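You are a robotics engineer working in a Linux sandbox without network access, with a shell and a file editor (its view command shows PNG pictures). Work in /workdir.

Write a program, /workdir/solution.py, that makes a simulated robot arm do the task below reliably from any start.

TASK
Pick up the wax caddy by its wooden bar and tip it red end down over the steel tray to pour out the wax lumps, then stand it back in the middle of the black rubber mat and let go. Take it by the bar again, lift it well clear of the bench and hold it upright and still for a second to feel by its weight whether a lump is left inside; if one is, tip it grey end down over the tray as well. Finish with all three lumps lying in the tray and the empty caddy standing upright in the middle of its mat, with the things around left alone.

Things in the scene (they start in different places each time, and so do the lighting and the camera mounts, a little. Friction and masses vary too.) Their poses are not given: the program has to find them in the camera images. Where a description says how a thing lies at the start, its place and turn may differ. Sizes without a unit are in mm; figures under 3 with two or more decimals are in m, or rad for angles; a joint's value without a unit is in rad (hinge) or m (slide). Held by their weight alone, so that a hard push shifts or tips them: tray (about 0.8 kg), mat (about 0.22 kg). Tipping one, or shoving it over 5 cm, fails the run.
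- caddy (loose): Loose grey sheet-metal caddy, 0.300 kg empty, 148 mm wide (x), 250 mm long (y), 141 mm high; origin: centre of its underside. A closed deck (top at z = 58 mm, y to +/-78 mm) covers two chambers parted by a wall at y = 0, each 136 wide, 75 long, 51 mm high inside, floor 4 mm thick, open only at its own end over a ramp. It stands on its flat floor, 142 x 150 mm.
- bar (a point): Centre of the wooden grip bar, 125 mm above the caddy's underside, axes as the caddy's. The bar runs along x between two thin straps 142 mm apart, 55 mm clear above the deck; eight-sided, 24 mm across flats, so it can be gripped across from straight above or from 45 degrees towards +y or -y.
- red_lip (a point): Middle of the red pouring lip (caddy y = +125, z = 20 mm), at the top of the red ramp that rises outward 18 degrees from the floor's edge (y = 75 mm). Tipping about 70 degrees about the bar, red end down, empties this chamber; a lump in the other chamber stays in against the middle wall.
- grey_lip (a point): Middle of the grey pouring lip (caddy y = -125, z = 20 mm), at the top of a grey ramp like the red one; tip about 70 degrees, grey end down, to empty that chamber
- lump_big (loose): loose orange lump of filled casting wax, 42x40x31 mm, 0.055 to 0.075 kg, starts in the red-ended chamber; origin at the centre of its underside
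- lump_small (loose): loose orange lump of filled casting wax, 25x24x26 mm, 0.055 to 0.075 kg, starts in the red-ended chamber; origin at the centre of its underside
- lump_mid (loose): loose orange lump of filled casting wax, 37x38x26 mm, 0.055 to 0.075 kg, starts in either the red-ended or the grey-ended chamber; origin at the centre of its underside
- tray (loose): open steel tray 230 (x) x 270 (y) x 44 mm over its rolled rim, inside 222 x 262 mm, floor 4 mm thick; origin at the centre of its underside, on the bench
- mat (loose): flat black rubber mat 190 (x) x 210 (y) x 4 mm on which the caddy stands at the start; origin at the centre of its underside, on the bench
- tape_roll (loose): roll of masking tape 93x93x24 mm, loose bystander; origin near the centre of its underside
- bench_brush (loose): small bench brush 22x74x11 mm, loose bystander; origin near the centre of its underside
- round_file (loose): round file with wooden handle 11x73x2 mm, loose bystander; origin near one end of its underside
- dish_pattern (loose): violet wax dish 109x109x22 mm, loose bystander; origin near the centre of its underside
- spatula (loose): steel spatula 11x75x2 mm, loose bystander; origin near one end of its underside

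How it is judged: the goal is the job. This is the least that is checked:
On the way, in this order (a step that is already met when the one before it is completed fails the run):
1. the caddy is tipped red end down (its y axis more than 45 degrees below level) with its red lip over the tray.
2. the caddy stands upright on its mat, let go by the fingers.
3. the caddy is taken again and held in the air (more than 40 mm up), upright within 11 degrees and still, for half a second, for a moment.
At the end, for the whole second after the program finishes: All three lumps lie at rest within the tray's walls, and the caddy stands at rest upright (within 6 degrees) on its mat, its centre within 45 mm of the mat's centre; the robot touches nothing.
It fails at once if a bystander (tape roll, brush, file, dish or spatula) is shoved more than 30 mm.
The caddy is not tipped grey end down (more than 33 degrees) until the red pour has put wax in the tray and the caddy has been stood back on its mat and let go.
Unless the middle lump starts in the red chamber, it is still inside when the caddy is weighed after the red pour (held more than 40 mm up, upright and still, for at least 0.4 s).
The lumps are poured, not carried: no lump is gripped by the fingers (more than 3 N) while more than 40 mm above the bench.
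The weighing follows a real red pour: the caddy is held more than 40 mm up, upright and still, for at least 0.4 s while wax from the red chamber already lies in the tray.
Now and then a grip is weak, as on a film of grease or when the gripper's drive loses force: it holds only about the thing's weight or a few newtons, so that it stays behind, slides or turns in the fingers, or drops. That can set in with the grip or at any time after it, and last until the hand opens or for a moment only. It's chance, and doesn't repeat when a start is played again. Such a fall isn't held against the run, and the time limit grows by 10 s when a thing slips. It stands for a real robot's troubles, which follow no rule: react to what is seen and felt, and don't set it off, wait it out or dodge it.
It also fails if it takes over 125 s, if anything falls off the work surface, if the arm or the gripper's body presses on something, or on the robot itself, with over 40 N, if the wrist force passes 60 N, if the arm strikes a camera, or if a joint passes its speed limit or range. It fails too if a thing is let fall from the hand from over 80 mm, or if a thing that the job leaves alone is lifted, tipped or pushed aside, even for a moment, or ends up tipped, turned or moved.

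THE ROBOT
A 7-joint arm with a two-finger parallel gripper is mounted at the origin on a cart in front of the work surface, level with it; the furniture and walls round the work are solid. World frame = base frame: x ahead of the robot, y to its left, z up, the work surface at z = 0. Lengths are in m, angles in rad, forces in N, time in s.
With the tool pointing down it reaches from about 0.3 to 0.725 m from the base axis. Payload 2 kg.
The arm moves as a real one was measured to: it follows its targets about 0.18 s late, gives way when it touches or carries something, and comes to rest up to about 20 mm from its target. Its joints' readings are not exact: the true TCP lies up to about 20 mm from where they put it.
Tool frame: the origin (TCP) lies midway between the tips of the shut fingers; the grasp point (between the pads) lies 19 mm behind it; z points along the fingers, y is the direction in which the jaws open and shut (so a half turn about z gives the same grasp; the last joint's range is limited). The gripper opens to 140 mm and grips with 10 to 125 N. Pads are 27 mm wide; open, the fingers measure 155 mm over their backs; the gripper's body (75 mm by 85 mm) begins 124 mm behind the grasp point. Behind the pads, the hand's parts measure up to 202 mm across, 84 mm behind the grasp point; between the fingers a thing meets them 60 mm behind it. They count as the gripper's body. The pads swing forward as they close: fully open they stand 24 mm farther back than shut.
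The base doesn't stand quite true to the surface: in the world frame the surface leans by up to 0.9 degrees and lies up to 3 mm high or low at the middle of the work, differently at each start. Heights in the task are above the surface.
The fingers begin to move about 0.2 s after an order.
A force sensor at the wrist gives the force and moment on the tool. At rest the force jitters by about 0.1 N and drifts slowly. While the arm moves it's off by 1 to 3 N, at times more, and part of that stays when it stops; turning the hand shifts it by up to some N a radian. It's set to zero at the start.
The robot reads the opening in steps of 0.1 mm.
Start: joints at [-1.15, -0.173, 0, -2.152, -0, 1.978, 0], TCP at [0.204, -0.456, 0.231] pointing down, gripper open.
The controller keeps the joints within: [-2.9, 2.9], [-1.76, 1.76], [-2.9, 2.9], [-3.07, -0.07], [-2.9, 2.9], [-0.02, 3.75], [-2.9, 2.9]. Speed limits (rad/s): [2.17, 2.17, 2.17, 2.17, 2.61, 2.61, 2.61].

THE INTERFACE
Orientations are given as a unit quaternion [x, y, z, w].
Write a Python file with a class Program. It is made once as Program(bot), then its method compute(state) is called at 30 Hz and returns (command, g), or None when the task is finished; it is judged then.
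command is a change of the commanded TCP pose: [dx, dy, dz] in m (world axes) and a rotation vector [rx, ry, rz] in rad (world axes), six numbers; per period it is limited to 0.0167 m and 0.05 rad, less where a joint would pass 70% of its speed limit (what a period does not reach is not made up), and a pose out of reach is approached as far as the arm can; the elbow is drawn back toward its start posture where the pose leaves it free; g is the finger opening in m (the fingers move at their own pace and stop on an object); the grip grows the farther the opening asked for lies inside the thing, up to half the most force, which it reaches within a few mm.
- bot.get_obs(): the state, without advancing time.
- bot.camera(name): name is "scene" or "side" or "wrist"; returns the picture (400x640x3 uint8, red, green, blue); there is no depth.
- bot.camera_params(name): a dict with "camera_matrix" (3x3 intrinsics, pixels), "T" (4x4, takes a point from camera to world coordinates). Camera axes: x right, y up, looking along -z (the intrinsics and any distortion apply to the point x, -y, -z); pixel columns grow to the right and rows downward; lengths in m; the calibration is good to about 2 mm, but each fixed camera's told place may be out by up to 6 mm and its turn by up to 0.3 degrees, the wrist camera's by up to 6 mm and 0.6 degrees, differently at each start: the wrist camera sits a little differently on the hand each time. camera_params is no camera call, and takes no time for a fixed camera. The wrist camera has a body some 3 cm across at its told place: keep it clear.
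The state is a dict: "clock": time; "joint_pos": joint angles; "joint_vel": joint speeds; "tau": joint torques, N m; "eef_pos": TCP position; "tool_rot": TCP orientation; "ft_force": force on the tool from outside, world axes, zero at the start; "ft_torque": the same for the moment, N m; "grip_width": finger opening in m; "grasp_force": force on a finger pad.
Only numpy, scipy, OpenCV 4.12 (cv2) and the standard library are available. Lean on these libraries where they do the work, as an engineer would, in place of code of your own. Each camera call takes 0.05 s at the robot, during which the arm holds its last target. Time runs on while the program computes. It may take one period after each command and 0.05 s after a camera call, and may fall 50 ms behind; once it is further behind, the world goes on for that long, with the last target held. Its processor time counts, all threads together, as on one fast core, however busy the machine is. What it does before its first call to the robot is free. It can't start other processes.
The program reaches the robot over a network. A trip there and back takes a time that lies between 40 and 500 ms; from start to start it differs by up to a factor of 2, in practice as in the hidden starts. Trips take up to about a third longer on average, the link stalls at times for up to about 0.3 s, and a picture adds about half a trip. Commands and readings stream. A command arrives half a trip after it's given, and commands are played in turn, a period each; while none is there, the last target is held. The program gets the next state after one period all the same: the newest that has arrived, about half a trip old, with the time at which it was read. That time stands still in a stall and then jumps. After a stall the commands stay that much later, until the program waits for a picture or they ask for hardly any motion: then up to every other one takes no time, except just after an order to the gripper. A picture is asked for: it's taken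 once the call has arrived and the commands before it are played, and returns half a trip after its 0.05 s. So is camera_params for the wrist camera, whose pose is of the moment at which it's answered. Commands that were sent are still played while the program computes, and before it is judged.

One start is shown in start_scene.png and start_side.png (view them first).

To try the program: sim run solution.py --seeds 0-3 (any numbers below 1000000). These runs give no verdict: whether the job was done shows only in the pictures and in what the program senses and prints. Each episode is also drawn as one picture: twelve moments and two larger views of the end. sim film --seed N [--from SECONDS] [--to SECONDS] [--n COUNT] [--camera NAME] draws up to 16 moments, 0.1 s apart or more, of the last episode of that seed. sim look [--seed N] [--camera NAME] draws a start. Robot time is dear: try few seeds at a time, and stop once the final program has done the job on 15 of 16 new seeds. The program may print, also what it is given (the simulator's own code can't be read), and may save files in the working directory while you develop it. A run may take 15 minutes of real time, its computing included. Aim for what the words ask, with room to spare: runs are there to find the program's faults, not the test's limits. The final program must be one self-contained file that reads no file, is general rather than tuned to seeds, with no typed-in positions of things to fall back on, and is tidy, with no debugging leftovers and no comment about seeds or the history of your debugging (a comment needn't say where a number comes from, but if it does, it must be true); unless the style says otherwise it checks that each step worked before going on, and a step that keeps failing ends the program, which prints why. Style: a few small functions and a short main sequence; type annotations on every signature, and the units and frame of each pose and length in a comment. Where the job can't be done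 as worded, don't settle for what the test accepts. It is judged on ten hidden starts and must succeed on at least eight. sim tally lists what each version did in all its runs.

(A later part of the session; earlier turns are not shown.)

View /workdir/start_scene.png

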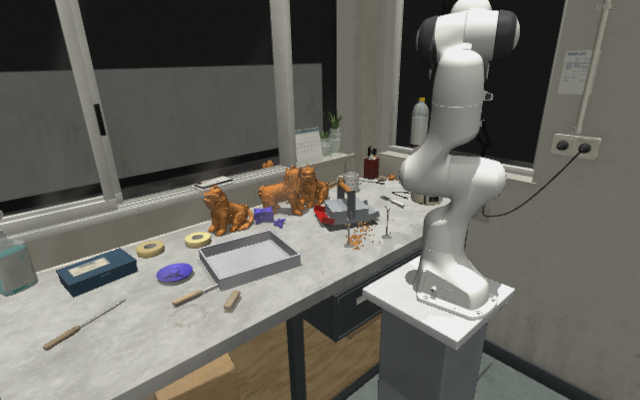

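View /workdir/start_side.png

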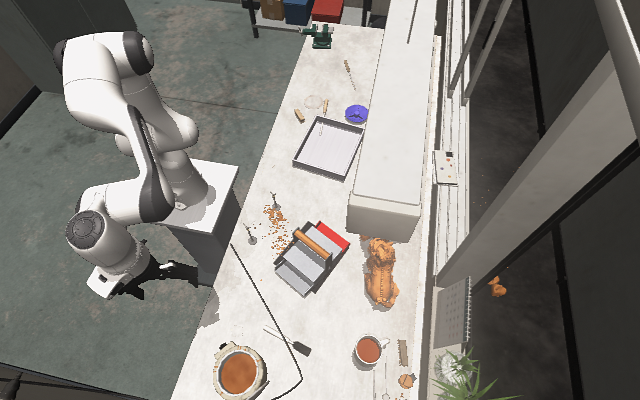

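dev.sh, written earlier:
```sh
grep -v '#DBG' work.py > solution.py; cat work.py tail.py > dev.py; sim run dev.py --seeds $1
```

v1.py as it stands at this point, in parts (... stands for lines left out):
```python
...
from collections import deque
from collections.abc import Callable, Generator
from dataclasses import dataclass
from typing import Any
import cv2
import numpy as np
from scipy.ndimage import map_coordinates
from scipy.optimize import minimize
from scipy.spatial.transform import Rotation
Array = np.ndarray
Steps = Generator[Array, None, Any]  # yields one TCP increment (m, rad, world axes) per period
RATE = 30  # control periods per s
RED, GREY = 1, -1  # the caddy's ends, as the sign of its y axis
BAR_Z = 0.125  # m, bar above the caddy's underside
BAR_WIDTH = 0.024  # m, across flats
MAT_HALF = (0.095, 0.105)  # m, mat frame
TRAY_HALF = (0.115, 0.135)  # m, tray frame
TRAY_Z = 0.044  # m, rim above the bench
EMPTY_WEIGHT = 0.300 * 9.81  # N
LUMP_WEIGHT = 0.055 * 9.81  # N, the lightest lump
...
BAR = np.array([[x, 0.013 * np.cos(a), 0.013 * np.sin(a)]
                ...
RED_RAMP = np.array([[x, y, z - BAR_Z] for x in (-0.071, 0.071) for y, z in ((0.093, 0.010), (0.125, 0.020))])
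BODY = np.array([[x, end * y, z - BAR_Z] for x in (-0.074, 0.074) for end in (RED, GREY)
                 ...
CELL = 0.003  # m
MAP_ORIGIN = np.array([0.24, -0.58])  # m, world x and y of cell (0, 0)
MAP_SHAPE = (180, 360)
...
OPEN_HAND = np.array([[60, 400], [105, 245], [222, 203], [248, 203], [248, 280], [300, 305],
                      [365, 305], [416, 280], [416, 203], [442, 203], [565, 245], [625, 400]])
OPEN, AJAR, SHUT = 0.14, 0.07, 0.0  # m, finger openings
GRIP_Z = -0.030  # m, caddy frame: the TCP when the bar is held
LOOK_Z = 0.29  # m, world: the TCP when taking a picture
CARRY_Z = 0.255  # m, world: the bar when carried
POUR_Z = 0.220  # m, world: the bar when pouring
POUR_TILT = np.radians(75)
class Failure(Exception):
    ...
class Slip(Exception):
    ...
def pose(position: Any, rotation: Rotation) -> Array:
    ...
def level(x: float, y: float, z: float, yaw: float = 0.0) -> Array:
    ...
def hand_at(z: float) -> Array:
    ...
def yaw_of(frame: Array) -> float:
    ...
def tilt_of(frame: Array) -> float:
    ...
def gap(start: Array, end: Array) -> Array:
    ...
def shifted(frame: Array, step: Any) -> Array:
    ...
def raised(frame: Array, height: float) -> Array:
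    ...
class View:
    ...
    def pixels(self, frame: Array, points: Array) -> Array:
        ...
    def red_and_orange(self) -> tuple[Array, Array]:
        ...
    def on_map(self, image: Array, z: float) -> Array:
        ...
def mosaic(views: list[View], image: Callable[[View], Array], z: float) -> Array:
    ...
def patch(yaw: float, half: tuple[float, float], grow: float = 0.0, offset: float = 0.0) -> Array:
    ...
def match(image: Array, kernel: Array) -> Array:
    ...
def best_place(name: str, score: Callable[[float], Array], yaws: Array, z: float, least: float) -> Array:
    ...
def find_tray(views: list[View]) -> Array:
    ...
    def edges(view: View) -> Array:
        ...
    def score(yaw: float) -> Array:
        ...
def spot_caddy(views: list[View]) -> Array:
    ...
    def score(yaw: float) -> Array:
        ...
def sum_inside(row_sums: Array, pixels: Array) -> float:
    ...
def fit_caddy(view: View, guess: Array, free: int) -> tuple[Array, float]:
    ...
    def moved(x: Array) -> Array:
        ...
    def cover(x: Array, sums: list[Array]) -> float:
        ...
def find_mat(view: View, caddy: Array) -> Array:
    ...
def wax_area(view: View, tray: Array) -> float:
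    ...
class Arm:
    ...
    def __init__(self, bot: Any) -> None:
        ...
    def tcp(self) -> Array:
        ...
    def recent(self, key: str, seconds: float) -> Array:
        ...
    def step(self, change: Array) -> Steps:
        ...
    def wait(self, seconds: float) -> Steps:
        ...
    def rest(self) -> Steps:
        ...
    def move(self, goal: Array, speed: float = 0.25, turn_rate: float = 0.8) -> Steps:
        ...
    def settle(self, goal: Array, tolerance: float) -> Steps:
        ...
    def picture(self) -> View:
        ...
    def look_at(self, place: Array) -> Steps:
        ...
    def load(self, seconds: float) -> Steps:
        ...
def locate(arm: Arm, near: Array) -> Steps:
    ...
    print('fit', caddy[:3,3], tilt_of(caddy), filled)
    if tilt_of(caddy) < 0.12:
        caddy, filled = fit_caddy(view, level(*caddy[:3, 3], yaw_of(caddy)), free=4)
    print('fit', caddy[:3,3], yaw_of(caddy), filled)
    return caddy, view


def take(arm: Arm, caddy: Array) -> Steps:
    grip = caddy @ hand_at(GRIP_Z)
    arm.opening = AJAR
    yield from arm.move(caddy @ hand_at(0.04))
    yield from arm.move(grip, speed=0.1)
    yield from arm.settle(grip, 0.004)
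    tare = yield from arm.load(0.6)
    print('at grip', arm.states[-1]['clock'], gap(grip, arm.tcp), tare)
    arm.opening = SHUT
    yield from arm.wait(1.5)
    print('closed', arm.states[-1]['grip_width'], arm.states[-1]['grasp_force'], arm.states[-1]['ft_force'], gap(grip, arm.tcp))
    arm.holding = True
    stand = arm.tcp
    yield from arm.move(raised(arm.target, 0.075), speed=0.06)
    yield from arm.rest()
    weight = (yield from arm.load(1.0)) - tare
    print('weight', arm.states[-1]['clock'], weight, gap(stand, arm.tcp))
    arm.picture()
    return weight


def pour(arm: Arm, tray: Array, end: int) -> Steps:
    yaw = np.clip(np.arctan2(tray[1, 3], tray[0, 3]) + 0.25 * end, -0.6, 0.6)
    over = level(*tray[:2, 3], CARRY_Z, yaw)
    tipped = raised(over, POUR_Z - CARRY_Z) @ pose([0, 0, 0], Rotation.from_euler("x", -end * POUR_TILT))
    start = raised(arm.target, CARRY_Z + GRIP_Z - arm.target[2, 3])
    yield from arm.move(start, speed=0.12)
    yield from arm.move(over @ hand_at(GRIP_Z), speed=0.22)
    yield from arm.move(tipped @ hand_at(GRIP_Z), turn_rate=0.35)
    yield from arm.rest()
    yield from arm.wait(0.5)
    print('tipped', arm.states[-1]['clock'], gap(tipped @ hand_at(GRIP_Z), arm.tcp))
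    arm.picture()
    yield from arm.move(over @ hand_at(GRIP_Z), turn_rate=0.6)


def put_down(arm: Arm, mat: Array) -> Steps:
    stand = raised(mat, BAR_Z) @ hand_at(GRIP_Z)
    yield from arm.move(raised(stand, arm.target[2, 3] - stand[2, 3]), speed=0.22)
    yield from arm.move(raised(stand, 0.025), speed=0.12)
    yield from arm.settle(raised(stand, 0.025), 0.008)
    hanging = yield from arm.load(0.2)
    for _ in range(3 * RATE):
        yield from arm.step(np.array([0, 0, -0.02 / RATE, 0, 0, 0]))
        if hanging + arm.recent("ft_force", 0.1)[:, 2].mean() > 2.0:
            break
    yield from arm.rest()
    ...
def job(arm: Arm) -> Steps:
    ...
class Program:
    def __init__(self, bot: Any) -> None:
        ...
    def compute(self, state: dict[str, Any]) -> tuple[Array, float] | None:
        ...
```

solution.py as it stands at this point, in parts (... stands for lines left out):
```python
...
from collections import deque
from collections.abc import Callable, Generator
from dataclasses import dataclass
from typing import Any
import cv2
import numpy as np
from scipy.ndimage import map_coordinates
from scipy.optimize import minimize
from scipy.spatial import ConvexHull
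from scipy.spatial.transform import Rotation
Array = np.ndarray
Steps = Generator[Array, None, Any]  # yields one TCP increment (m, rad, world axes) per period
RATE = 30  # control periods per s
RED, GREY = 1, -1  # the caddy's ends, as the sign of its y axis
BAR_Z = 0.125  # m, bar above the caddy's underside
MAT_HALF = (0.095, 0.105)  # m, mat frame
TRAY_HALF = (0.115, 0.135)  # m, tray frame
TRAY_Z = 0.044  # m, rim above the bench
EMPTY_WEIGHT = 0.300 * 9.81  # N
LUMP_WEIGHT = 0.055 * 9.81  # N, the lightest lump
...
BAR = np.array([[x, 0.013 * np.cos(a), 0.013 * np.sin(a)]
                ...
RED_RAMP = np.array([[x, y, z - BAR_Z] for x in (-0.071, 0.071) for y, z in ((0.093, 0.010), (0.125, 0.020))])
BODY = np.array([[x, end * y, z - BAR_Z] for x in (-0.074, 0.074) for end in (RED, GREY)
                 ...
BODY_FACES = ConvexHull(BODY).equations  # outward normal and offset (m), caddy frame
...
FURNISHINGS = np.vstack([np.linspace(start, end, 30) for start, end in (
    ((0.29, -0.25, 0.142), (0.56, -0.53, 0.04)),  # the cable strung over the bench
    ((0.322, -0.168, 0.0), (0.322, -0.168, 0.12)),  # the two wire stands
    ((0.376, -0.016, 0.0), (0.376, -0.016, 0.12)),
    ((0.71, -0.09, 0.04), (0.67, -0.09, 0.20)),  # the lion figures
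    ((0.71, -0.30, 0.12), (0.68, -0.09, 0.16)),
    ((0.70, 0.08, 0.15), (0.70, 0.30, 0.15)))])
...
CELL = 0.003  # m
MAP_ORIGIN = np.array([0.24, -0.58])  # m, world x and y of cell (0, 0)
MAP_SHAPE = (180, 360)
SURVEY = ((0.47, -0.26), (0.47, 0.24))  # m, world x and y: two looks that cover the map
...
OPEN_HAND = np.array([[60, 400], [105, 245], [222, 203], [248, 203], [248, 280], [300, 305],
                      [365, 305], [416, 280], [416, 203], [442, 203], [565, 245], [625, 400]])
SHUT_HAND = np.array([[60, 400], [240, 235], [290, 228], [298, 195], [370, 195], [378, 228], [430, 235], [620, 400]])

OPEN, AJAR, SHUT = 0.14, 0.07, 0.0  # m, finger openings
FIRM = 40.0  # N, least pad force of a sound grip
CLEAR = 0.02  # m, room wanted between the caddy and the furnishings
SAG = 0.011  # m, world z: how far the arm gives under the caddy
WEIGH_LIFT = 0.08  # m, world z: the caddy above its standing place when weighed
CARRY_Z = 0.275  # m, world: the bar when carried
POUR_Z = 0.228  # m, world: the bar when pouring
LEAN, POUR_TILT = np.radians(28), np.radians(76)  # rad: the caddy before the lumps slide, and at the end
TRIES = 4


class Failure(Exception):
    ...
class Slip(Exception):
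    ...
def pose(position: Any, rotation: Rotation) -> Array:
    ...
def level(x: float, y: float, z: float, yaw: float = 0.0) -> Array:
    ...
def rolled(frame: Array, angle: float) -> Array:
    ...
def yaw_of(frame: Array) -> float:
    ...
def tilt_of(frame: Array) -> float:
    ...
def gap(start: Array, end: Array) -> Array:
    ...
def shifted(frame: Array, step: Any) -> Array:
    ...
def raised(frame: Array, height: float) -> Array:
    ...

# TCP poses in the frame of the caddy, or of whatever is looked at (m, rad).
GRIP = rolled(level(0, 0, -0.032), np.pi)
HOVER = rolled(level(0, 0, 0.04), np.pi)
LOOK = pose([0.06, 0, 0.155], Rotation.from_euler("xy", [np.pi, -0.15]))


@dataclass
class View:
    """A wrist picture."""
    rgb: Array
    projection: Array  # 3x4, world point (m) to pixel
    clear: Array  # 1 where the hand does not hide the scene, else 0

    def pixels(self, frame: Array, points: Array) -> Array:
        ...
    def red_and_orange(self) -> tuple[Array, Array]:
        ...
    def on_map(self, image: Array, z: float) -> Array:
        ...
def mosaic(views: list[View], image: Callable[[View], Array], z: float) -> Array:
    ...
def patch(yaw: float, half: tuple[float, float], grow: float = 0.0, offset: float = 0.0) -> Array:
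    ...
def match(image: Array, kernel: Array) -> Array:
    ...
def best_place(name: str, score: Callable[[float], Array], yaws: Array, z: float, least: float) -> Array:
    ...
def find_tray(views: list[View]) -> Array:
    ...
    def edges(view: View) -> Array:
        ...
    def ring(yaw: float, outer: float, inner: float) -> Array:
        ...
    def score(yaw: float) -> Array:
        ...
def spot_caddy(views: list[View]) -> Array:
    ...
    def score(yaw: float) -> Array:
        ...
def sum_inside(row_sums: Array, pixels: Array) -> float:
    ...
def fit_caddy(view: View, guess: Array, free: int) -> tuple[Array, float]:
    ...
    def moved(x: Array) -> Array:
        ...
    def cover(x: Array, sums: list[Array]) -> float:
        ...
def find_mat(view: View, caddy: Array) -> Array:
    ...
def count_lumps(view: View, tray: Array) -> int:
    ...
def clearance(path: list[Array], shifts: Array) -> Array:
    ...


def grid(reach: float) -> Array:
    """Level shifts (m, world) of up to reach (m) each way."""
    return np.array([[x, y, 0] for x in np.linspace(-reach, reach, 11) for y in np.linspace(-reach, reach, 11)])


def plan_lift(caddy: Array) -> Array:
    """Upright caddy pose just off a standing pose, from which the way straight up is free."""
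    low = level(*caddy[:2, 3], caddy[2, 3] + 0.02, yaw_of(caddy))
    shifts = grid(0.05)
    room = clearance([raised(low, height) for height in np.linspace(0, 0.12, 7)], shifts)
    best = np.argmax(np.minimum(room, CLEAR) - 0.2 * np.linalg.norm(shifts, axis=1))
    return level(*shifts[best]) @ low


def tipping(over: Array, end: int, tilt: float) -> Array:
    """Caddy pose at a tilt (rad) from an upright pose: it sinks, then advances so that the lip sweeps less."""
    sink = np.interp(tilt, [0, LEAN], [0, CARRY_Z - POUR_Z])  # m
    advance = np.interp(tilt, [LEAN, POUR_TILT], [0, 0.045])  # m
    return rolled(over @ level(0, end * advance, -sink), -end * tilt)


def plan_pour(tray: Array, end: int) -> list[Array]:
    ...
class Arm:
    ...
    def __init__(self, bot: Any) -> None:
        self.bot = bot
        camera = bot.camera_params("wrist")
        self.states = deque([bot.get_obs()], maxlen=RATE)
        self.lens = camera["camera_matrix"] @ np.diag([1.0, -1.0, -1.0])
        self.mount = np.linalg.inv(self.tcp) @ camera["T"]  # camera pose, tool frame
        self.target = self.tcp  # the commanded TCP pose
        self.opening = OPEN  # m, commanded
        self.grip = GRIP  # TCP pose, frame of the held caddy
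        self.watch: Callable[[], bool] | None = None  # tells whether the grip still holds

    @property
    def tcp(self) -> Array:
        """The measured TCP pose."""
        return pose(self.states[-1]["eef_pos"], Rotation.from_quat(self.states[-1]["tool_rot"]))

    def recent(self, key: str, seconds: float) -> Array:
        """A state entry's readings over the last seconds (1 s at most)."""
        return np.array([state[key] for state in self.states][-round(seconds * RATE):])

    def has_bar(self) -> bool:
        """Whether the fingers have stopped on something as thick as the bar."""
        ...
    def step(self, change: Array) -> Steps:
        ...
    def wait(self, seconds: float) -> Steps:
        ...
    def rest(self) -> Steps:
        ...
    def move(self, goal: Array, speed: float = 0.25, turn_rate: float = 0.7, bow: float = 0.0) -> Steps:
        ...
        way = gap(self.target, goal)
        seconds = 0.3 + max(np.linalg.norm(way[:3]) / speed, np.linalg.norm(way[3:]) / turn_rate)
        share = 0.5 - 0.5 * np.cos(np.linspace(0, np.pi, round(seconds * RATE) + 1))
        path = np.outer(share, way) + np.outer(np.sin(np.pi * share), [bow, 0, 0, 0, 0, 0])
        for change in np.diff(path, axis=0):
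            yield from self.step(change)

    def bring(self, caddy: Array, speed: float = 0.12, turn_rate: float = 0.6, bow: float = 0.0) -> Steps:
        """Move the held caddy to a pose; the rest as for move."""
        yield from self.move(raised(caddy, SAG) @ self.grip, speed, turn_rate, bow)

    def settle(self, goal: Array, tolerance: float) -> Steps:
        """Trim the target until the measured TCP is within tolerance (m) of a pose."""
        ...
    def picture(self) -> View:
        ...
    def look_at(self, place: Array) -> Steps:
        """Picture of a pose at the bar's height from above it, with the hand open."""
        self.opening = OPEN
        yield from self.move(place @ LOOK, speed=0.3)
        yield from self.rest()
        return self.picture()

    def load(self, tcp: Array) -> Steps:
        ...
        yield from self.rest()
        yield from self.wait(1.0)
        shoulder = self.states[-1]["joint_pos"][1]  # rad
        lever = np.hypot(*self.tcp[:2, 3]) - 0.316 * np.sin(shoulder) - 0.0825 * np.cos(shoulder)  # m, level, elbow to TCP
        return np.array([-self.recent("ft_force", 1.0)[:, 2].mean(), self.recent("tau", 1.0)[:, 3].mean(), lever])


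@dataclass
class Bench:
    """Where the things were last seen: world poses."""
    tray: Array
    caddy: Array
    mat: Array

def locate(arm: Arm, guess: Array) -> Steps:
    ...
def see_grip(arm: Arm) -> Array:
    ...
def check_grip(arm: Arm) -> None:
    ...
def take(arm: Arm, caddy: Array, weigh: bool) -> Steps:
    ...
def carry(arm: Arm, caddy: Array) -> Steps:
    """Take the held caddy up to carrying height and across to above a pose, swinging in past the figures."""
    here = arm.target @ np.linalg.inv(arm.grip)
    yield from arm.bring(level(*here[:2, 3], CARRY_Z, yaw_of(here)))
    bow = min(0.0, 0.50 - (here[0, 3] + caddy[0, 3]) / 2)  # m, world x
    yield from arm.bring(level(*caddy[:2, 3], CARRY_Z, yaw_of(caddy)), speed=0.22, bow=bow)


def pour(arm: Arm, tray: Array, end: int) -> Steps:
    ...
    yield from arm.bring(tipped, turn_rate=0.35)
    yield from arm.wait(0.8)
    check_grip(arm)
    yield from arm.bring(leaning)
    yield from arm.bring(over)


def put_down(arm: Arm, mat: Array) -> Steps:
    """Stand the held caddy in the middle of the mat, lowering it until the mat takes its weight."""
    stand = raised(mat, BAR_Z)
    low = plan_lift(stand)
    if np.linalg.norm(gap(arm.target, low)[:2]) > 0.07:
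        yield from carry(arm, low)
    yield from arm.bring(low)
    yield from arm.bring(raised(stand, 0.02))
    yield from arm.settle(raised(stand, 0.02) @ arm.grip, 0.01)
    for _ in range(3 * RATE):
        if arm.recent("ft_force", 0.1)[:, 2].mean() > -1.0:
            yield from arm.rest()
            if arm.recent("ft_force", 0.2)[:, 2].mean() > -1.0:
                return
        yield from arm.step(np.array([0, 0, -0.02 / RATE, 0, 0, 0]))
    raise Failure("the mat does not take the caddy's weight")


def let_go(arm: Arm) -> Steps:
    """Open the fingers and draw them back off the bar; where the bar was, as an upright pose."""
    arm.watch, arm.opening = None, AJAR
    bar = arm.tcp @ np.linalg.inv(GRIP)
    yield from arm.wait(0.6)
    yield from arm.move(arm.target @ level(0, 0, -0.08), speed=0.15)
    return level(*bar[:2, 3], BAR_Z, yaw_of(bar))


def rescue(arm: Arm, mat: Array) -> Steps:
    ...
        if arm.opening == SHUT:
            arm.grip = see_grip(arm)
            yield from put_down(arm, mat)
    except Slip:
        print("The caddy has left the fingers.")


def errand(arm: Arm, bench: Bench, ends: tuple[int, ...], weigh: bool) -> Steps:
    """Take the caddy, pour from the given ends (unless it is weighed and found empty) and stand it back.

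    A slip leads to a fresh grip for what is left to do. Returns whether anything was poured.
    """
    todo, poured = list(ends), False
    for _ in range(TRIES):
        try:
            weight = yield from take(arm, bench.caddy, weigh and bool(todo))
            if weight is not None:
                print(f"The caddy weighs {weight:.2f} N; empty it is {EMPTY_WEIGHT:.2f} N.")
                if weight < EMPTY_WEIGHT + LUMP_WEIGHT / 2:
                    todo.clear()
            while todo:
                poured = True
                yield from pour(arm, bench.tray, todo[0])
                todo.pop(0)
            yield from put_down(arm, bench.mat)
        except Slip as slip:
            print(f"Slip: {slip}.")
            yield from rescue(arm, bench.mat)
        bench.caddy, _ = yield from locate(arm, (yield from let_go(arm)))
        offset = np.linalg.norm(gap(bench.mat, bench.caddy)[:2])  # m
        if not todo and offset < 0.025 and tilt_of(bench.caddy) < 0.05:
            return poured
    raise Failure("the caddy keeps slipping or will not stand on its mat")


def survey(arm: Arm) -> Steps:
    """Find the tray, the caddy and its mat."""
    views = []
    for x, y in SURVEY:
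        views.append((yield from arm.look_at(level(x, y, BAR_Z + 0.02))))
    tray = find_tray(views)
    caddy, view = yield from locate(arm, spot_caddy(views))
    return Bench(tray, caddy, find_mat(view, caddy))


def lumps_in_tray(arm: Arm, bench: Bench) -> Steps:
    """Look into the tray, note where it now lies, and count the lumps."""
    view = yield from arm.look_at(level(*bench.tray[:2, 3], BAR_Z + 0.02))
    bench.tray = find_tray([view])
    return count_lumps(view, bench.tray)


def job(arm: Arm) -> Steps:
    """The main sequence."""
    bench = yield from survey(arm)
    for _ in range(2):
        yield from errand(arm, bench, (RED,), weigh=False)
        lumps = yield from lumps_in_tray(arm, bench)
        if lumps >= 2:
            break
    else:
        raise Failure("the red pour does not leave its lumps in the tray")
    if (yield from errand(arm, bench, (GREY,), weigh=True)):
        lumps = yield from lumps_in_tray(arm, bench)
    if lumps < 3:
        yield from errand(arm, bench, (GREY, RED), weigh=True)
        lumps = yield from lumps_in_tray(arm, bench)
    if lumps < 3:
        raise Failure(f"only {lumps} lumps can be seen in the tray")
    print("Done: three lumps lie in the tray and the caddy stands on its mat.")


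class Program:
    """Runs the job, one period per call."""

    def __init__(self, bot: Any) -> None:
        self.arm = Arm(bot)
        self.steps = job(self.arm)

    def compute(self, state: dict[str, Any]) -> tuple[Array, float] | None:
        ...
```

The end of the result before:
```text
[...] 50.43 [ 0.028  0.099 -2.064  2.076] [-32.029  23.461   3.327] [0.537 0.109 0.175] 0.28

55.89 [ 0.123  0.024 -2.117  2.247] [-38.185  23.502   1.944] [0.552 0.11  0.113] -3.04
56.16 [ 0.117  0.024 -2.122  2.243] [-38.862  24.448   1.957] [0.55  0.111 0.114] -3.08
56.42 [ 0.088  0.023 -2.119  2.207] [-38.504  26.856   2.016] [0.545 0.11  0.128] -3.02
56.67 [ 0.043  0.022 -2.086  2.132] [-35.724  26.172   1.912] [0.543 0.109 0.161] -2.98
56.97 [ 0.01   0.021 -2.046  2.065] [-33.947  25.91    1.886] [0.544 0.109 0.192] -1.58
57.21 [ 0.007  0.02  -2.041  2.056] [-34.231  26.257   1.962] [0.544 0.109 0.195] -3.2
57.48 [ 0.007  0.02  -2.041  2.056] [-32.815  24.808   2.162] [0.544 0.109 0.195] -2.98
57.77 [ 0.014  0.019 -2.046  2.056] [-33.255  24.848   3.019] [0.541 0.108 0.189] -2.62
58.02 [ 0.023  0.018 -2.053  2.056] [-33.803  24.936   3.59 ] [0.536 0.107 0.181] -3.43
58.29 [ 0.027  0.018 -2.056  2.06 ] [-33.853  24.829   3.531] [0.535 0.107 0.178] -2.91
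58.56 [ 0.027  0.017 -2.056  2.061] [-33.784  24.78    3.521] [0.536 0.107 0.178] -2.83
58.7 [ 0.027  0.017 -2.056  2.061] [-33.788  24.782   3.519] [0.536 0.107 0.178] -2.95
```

```bash
cd /workdir; cat > an7.py <<'E'
import pickle,numpy as np,glob,cv2
np.set_printoptions(precision=2,suppress=True,linewidth=220)
im=np.full((900,1900,3),255,np.uint8)
for n,f in enumerate(('r21478_1823','r21480_1822')):
    P,L=pickle.load(open(f'data/{f}.pkl','rb'))
    t=np.array([s['clock'] for s in L]);F=np.array([-s['ft_force'][2] for s in L]);z=np.array([s['eef_pos'][2] for s in L])
    for W,lag in ((30,270),(68,270),(135,270),(270,270)):
        m=np.convolve(F,np.ones(W)/W,'valid')[200:];print(W,(m[lag:]-m[:-lag]).std().round(3),end='; ')
    print()
    cv2.polylines(im,[np.c_[t*24,250+450*n-F*150].astype(np.int32)],False,(255,0,0));cv2.polylines(im,[np.c_[t*24,100+450*n-(z-.2)*1000].astype(np.int32)],False,(0,0,255));cv2.line(im,(0,250+450*n),(1900,250+450*n),0)
cv2.imwrite('a.png',im)
E
python3 an7.py
```

View /workdir/a.png

```text
30 0.247; 68 0.199; 135 0.163; 270 0.135; 
30 0.209; 68 0.177; 135 0.15; 270 0.122;
```

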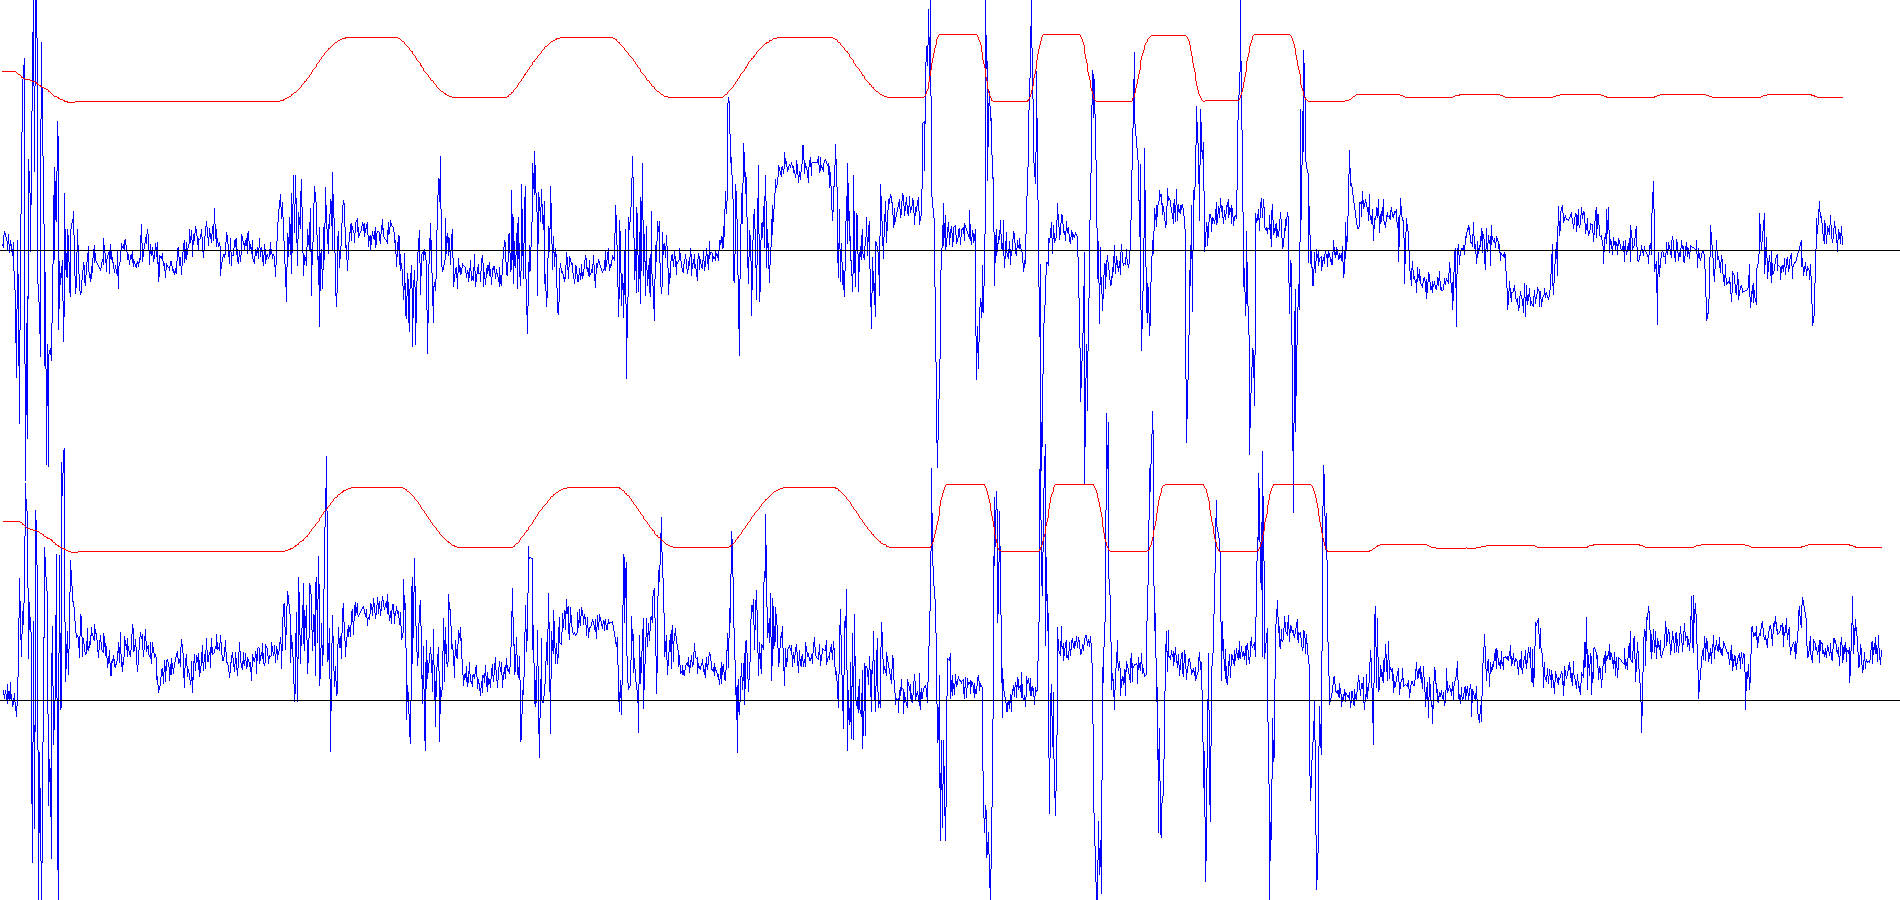

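```bash
cd /workdir; python3 - <<'E'
s=open('work.py').read()
def cut(a,b,new):
    global s
    i=s.index(a);j=s.index(b,i);s=s[:i]+new+s[j:]
def rep(a,b):
    global s
    assert a in s,a
    s=s.replace(a,b)
cut("def plan_lift","def tipping",'''def plan_lift(caddy: Array) -> list[Array]:
    """Caddy poses that lead from where it stands to just off the bench with a free way straight up."""
    low = level(*caddy[:2, 3], caddy[2, 3] + 0.02, yaw_of(caddy))
    shifts = grid(0.05)
    room = clearance([raised(low, height) for height in np.linspace(0, 0.12, 7)], shifts)
    best = shifts[np.argmax(np.minimum(room, CLEAR) - 0.3 * np.linalg.norm(shifts, axis=1))]
    print('  lift', best) #DBG
    if tilt_of(caddy) > 0.05:  # it leans on something: straight up before it is righted
        return [raised(caddy, 0.05)]
    return [raised(caddy, 0.003), level(*best) @ low] if np.linalg.norm(best) > 0.025 else [level(*best) @ low]


def plan_stand(mat: Array) -> Array:
    """Caddy pose on the middle of the mat, a little turned or moved only where the furnishings crowd it."""
    shifts, plans = grid(0.012), []
    for turn in np.linspace(-0.3, 0.3, 7):
        stand = mat @ level(0, 0, BAR_Z, turn)
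        room = clearance([raised(stand, height) for height in np.linspace(0, 0.06, 5)], shifts)
        score = np.minimum(room, CLEAR / 2) - 0.3 * np.linalg.norm(shifts, axis=1) - 0.01 * abs(turn)
        plans.append((score.max(), level(*shifts[score.argmax()]) @ stand))
    return max(plans, key=lambda plan: plan[0])[1]


''')
cut("    def load(","@dataclass\nclass Bench",'''    def load(self, seconds: float) -> float:
        """Mean downward force (N, world z) on the hand over the last seconds."""
        return -float(self.recent("ft_force", seconds)[:, 2].mean())


''')
rep("maxlen=RATE)","maxlen=6 * RATE)")
rep("(1 s at most)","(6 s at most)")
rep("np.array([state[key] for state in self.states][-round(seconds * RATE):])","np.array([state[key] for state in list(self.states)[-round(seconds * RATE):]])")
rep("speed: float = 0.12, turn_rate: float = 0.6, bow","speed: float = 0.16, turn_rate: float = 0.65, bow")
rep("place @ LOOK, speed=0.3)","place @ LOOK, speed=0.35)")
rep("speed=0.22, bow=bow","speed=0.27, bow=bow")
cut("def take(","def carry",'''def take(arm: Arm, caddy: Array) -> Steps:
    """Grip the bar of the caddy at a pose and raise it just off the bench; the empty hand's load (N)."""
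    arm.opening, arm.grip = AJAR, GRIP
    yield from arm.move(caddy @ HOVER, speed=0.3)
    yield from arm.move(caddy @ GRIP, speed=0.12)
    yield from arm.settle(caddy @ GRIP, 0.004)
    tare = arm.load(6.0)
    arm.opening = SHUT
    yield from arm.wait(0.7)
    for _ in range(round(1.2 * RATE)):
        if arm.recent("grasp_force", 0.3).min() < FIRM:
            yield from arm.wait(1 / RATE)
    width = arm.states[-1]["grip_width"]  # m
    print('  closed', arm.states[-1]['clock'], width, arm.states[-1]['grasp_force'], arm.states[-1]['ft_force']) #DBG
    if not arm.has_bar() or arm.states[-1]["grasp_force"] < FIRM:
        arm.opening = AJAR
        raise Slip("the fingers did not close firmly on the bar")
    arm.watch = lambda: abs(arm.states[-1]["grip_width"] - width) < 0.0008 and arm.states[-1]["grasp_force"] > FIRM
    for waypoint in plan_lift(caddy):
        yield from arm.bring(waypoint, speed=0.06)
    yield from arm.rest()
    check_grip(arm)
    return tare


def weigh(arm: Arm, tare: float) -> Steps:
    """Weight (N) of the held caddy, lifted well clear and held upright and still.

    Each stop leaves an offset in the sensor that slow motion averages out, so the lift is read too.
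    """
    low = arm.held
    clear = level(*low[:2, 3], low[2, 3] + WEIGH_LIFT, yaw_of(low))
    yield from arm.bring(raised(clear, 0.025), speed=0.045)
    yield from arm.bring(clear, speed=0.025)
    yield from arm.rest()
    moving = arm.load(4.0)
    yield from arm.wait(1.0)
    print('  weight', arm.states[-1]['clock'], moving - tare, arm.load(1.0) - tare, arm.tcp[:3,3]) #DBG
    return 0.8 * moving + 0.2 * arm.load(1.0) - tare


''')
rep("here = arm.target @ np.linalg.inv(arm.grip)","here = arm.held")
rep('''    def recent(''','''    @property
    def held(self) -> Array:
        """The pose to which the held caddy was last brought."""
        return raised(self.target @ np.linalg.inv(self.grip), -SAG)

    def recent(''')
rep("WEIGH_LIFT = 0.08  # m, world z: the caddy above its standing place when weighed","WEIGH_LIFT = 0.06  # m, world z: the further lift for weighing, once the caddy is off the bench")
cut("def put_down","def let_go",'''def put_down(arm: Arm, mat: Array) -> Steps:
    """Stand the held caddy on the mat, lowering it until the mat takes its weight."""
    stand = plan_stand(mat)
    way_in = plan_lift(stand)[::-1]
    if np.linalg.norm(gap(arm.held, way_in[0])[:2]) > 0.07:
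        yield from carry(arm, way_in[0])
    for waypoint in way_in:
        yield from arm.bring(waypoint, speed=0.11)
    yield from arm.bring(raised(stand, 0.003), speed=0.04)
    for _ in range(2 * RATE):
        if arm.load(0.1) < 1.0:
            yield from arm.rest()
            if arm.load(0.2) < 1.0:
                print('  down', arm.states[-1]['clock'], gap(mat, stand), gap(stand @ arm.grip, arm.tcp), arm.states[-1]['ft_force']) #DBG
                return
        yield from arm.step(np.array([0, 0, -0.015 / RATE, 0, 0, 0]))
    raise Failure("the mat does not take the caddy's weight")


''')
cut("def errand","def survey",'''def errand(arm: Arm, bench: Bench, ends: tuple[int, ...], least_weight: float | None = None) -> Steps:
    """Take the caddy, pour from the given ends and stand it back; returns whether it was poured from.

    With least_weight (N) it is weighed first, and not poured if lighter.
    After a slip it is gripped afresh for what is left to do.
    """
    todo, poured = list(ends), False
    for _ in range(TRIES):
        try:
            tare = yield from take(arm, bench.caddy)
            if todo and least_weight is not None:
                weight = yield from weigh(arm, tare)
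                print(f"The caddy weighs {weight:.2f} N; empty it is {EMPTY_WEIGHT:.2f} N.")
                todo = todo if weight > least_weight else []
            while todo:
                poured = True
                yield from pour(arm, bench.tray, todo[0])
                todo.pop(0)
            yield from put_down(arm, bench.mat)
        except Slip as slip:
            print(f"Slip: {slip}.")
            print('  at', arm.states[-1]['clock'], arm.states[-1]['grip_width'], arm.states[-1]['grasp_force']) #DBG
            yield from rescue(arm, bench.mat)
        bench.caddy, _ = yield from locate(arm, (yield from let_go(arm)))
        offset = np.linalg.norm(gap(bench.mat, bench.caddy)[:2])  # m
        if not todo and offset < 0.03 and tilt_of(bench.caddy) < 0.05:
            return poured
    raise Failure("the caddy keeps slipping or will not stand on its mat")


''')
cut("def job","class Program",'''def job(arm: Arm) -> Steps:
    """The main sequence."""
    bench = yield from survey(arm)
    for _ in range(2):
        yield from errand(arm, bench, (RED,))
        lumps = yield from lumps_in_tray(arm, bench)
        if lumps >= 2:
            break
    else:
        raise Failure("the red pour does not leave its lumps in the tray")
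    # The weight decides on the grey pour; what lies in the tray only settles a borderline reading.
    least_weight = EMPTY_WEIGHT + LUMP_WEIGHT * (0.75 if lumps == 3 else 0.35)
    if (yield from errand(arm, bench, (GREY,), least_weight)):
        lumps = yield from lumps_in_tray(arm, bench)
    if lumps < 3:
        yield from errand(arm, bench, (GREY, RED), least_weight)
        lumps = yield from lumps_in_tray(arm, bench)
    if lumps < 3:
        raise Failure(f"only {lumps} lumps can be seen in the tray")
    print("Done: three lumps lie in the tray and the caddy stands on its mat.")


''')
open('work.py','w').write(s)
E
time sh dev.sh 16,27,29,32 > o.txt; grep -v "fit6\|lump 0" o.txt
```

```text
seed 16: ran (63.42 s, 2.75 s of it while the program computed)
  peaks (forces smoothed over 0.04 s; joint_speed as a share of its limit): {'wrist_N': 6.03, 'joint_speed': 0.47}
  printed:
      fit [ 0.5261 -0.341   0.1301] -0.06476137316184159 0.9669974277459592
      tray [0.552 0.194 0.044] 0.05235987755982989 mat [ 0.519  -0.334   0.0051]
      closed 14.6167 0.022907999999999998 61.253535902818044 [-0.9174  0.5191  1.4494]
      lift [0.04 0.05 0.  ]
      grip 17.4833 3085 [ 0.0022  0.0003  0.0077 -0.0182 -0.0154 -0.0105] 0.9557668495228752
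      pour (np.float64(-0.30000000000000004), array([ 0.014, -0.056,  0.   ]), np.float64(0.04148483487246392), array([0.0451, 0.0666]))
      grip 25.65 3313 [ 0.0029  0.0005  0.0076  0.0235 -0.0172 -0.0027] 0.961709329217177
      lift [0.01 0.01 0.  ]
      down 34.6333 [0.012 0.012 0.125 0.    0.    0.3  ] [-0.0029  0.0056  0.0012  0.0222  0.014  -0.0069] [-0.839   1.9902  3.3   ]
      fit [ 0.5276 -0.3135  0.1302] 0.3763910322512812 0.9670195046429412
      tray [0.558 0.197 0.044] 0.1047197551196598
      closed 47.5667 0.022907999999999998 61.339103404320866 [-0.7788  0.9275  2.136 ]
      lift [0.01 0.01 0.  ]
      grip 49.7833 3574 [0.0004 0.0007 0.0063 0.0175 0.0124 0.0021] 0.9730848661682663
      weight 54.9917 2.9874617906952747 3.0742676985710427 [ 0.5341 -0.2991  0.1841]
    The caddy weighs 3.00 N; empty it is 2.94 N.
      lift [0.01 0.01 0.  ]
      down 58.4167 [0.012 0.012 0.125 0.    0.    0.3  ] [-0.0038  0.0045 -0.0001  0.0215  0.0152 -0.0201] [-2.3463  1.1384  2.8759]
      fit [ 0.5233 -0.3175  0.1293] 0.37501570920892935 0.9685619406674293
    Done: three lumps lie in the tray and the caddy stands on its mat.
    data/r22123_2140.pkl
seed 27: ran (63.83 s, 2.83 s of it while the program computed)
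  peaks (forces smoothed over 0.04 s; joint_speed as a share of its limit): {'wrist_N': 8.44, 'joint_speed': 0.33}
  printed:
      fit [ 0.5106 -0.2568  0.1339] -0.48671291268132894 0.966445757261138
      tray [0.561 0.191 0.044] -0.15707963267948966 mat [ 0.507  -0.244   0.0089]
      closed 15.8917 0.022355999999999997 62.754970137029886 [-0.4822 -0.0403  0.4502]
      lift [0.01 0.01 0.  ]
      grip 18.0167 3449 [-0.0043  0.005  -0.0021  0.0002 -0.0143  0.0046] 0.9580091513191212
      pour (np.float64(-0.30000000000000004), array([ 0.014, -0.042,  0.   ]), np.float64(0.03004317952526847), array([0.0395, 0.0587]))
      grip 26.15 3573 [-0.005   0.0048 -0.0025  0.0284 -0.0323 -0.0022] 0.968829778644378
      lift [0. 0. 0.]
      down 35.175 [0.    0.    0.125 0.    0.    0.   ] [-0.0067 -0.0016 -0.0005  0.0012  0.0217  0.0063] [-3.4937  0.8703  4.9436]
      fit [ 0.5001 -0.2415  0.135 ] -0.6466223258891074 0.9635132108047897
      tray [0.564 0.188 0.044] -0.15707963267948966
      closed 47.8833 0.022217999999999998 62.460872686933726 [-0.9971 -0.2918  0.4724]
      lift [0. 0. 0.]
      grip 49.925 3454 [-0.0057  0.005  -0.0063  0.0086 -0.0273  0.0034] 0.9824677893762928
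      weight 55.1333 3.171545030324528 3.0142343982329285 [ 0.4968 -0.2373  0.19  ]
    The caddy weighs 3.14 N; empty it is 2.94 N.
      lift [0. 0. 0.]
      down 58.5917 [0.    0.    0.125 0.    0.    0.   ] [-0.0041  0.003   0.0009  0.0151  0.0141  0.0011] [-2.7257  0.9351  3.7404]
      fit [ 0.501  -0.2377  0.1352] -0.643126844507324 0.9641049471648452
    Done: three lumps lie in the tray and the caddy stands on its mat.
    data/r22121_2143.pkl
seed 29: ran (79.98 s, 3.25 s of it while the program computed)
  peaks (forces smoothed over 0.04 s; joint_speed as a share of its limit): {'wrist_N': 8.94, 'joint_speed': 0.52}
  printed:
      fit [0.4987 0.2152 0.1276] -0.16526506213024045 0.9746473770440576
      tray [ 0.498 -0.328  0.044] -0.05235987755982989 mat [0.504  0.197  0.0026]
      closed 14.7083 0.022494 62.13721722364426 [ 0.4289  0.8203 -0.2133]
      lift [0. 0. 0.]
      grip 16.7333 3720 [-0.0085  0.0017  0.0011  0.0122 -0.0343  0.0065] 0.9743281979751651
      pour (np.float64(0.3), array([0.014, 0.   , 0.   ]), np.float64(0.01956586578054534), array([0.041 , 0.0331]))
      grip 25.5333 3908 [-0.0075  0.0016  0.0091  0.0185 -0.0272  0.016 ] 0.9782305197042929
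      lift [0. 0. 0.]
      down 34.825 [0.    0.    0.125 0.    0.    0.   ] [-0.0061  0.0005  0.0014 -0.0006  0.0205  0.0108] [-1.8581  0.8136  2.878 ]
      fit [0.4947 0.1994 0.1322] -0.4174949642584591 0.9709734376948445
      tray [ 0.498 -0.322  0.044] -0.05235987755982989
      closed 46.9917 0.022355999999999997 62.758035929873586 [ 0.3019  0.7535 -0.0187]
      lift [0. 0. 0.]
      grip 49.0333 3455 [-0.0036  0.002   0.0039  0.0007 -0.0462 -0.0009] 0.9824205625104738
      weight 54.2167 3.4130043672459847 3.283628604178147 [0.49   0.1953 0.1864]
    The caddy weighs 3.39 N; empty it is 2.94 N.
      pour (np.float64(-5.551115123125783e-17), array([0.028, 0.042, 0.   ]), np.float64(0.03264857737604829), array([0.0365, 0.0619]))
      grip 62.3083 3363 [-0.0034  0.001   0.0121 -0.0248 -0.0465  0.0092] 0.9616001821645356
      lift [0. 0. 0.]
      down 71.2667 [0.    0.    0.125 0.    0.    0.   ] [-0.0061 -0.0009  0.0033 -0.0015  0.023   0.0154] [-4.9904 -1.422   7.3544]
      fit [0.4993 0.1942 0.1323] -0.40726988858192953 0.9713695994546085
      tray [ 0.498 -0.322  0.044] -0.05235987755982989
    Done: three lumps lie in the tray and the caddy stands on its mat.
    data/r22182_2145.pkl
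seed 32: ran (89.92 s, 4.12 s of it while the program computed)
  peaks (forces smoothed over 0.04 s; joint_speed as a share of its limit): {'wrist_N': 8.88, 'joint_speed': 0.52}
  printed:
      fit [ 0.53   -0.158   0.1246] 0.4939469590519798 0.9700939244325146
      tray [0.462 0.242 0.044] 0.0 mat [ 0.525  -0.181  -0.0004]
      closed 14.4083 0.022907999999999998 62.50352562138232 [-1.0558  1.1277  1.8741]
      lift [0. 0. 0.]
      grip 16.1667 3417 [-0.0012  0.0003  0.0141 -0.011  -0.0145  0.0018] 0.9525418602775175
      pour (np.float64(-5.551115123125783e-17), array([ 0.028, -0.042,  0.   ]), np.float64(0.05210438343169302), array([0.0358, 0.0604]))
    Slip: the grip gave way.
      at 16.8333 0.023184 39.42961427383125
      grip 17.5083 3404 [-0.0005 -0.0001  0.0095 -0.0007 -0.0085 -0.0098] 0.9581518950986796
      lift [0. 0. 0.]
      down 19.8667 [0.    0.    0.125 0.    0.    0.   ] [-0.0064  0.0039  0.0193  0.0186  0.0229  0.0167] [-4.2561  2.0824  5.6524]
      fit [ 0.5146 -0.1775  0.1245] 0.34551295011003935 0.9698467967189145
      closed 27.45 0.022907999999999998 61.662764037027955 [-0.1021  1.6044  0.9011]
      lift [0. 0. 0.]
      grip 29.4833 3350 [-0.0001  0.0006  0.0079  0.0072 -0.0129 -0.005 ] 0.9602555720472399
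      pour (np.float64(-5.551115123125783e-17), array([ 0.028, -0.042,  0.   ]), np.float64(0.05210438343169302), array([0.0358, 0.0604]))
      grip 37.4667 3945 [-0.0001  0.0006  0.0074  0.045  -0.0251 -0.008 ] 0.9711875870398035
      lift [0. 0. 0.]
      down 46.2 [0.    0.    0.125 0.    0.    0.   ] [-0.0073 -0.0006  0.0032  0.0012  0.0258 -0.0131] [-5.0781  1.5589  7.2181]
      fit [ 0.5147 -0.1807  0.1251] 0.30219014037119296 0.9694026754426837
      tray [0.462 0.242 0.044] 0.0
      closed 58.1417 0.022907999999999998 62.17097915941849 [-0.0365  0.5308 -0.5028]
      lift [0. 0. 0.]
      grip 59.9667 3445 [-0.0005  0.0006  0.0096  0.0097 -0.0122 -0.0063] 0.9642616763388787
      weight 65.1583 3.5693785195302863 3.5334564436071165 [ 0.51   -0.1759  0.1789]
    The caddy weighs 3.56 N; empty it is 2.94 N.
      pour (np.float64(-5.551115123125783e-17), array([-0.014,  0.042,  0.   ]), np.float64(0.125960332565705), array([0.0426, 0.0659]))
      grip 72.8667 4144 [-0.0008  0.0005  0.0066 -0.0158 -0.0123 -0.01  ] 0.9503791755857071
      lift [0. 0. 0.]
      down 81.8333 [0.    0.    0.125 0.    0.    0.   ] [-0.0085 -0.0002  0.001  -0.0002  0.0276 -0.0122] [-2.3881  0.8191  1.6131]
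      fit [ 0.516  -0.184   0.1248] 0.3055245941139412 0.970795757622226
      tray [0.462 0.242 0.044] 0.0
    Done: three lumps lie in the tray and the caddy stands on its mat.
    data/r22211_2144.pkl
seed 16 drawn, picture: /workdir/pics/film_22_16.png
seed 27 drawn, picture: /workdir/pics/film_22_27.png
seed 29 drawn, picture: /workdir/pics/film_22_29.png
seed 32 drawn, picture: /workdir/pics/film_22_32.png
4 run

real	3m37.513s
user	0m0.052s
sys	0m0.007s
```

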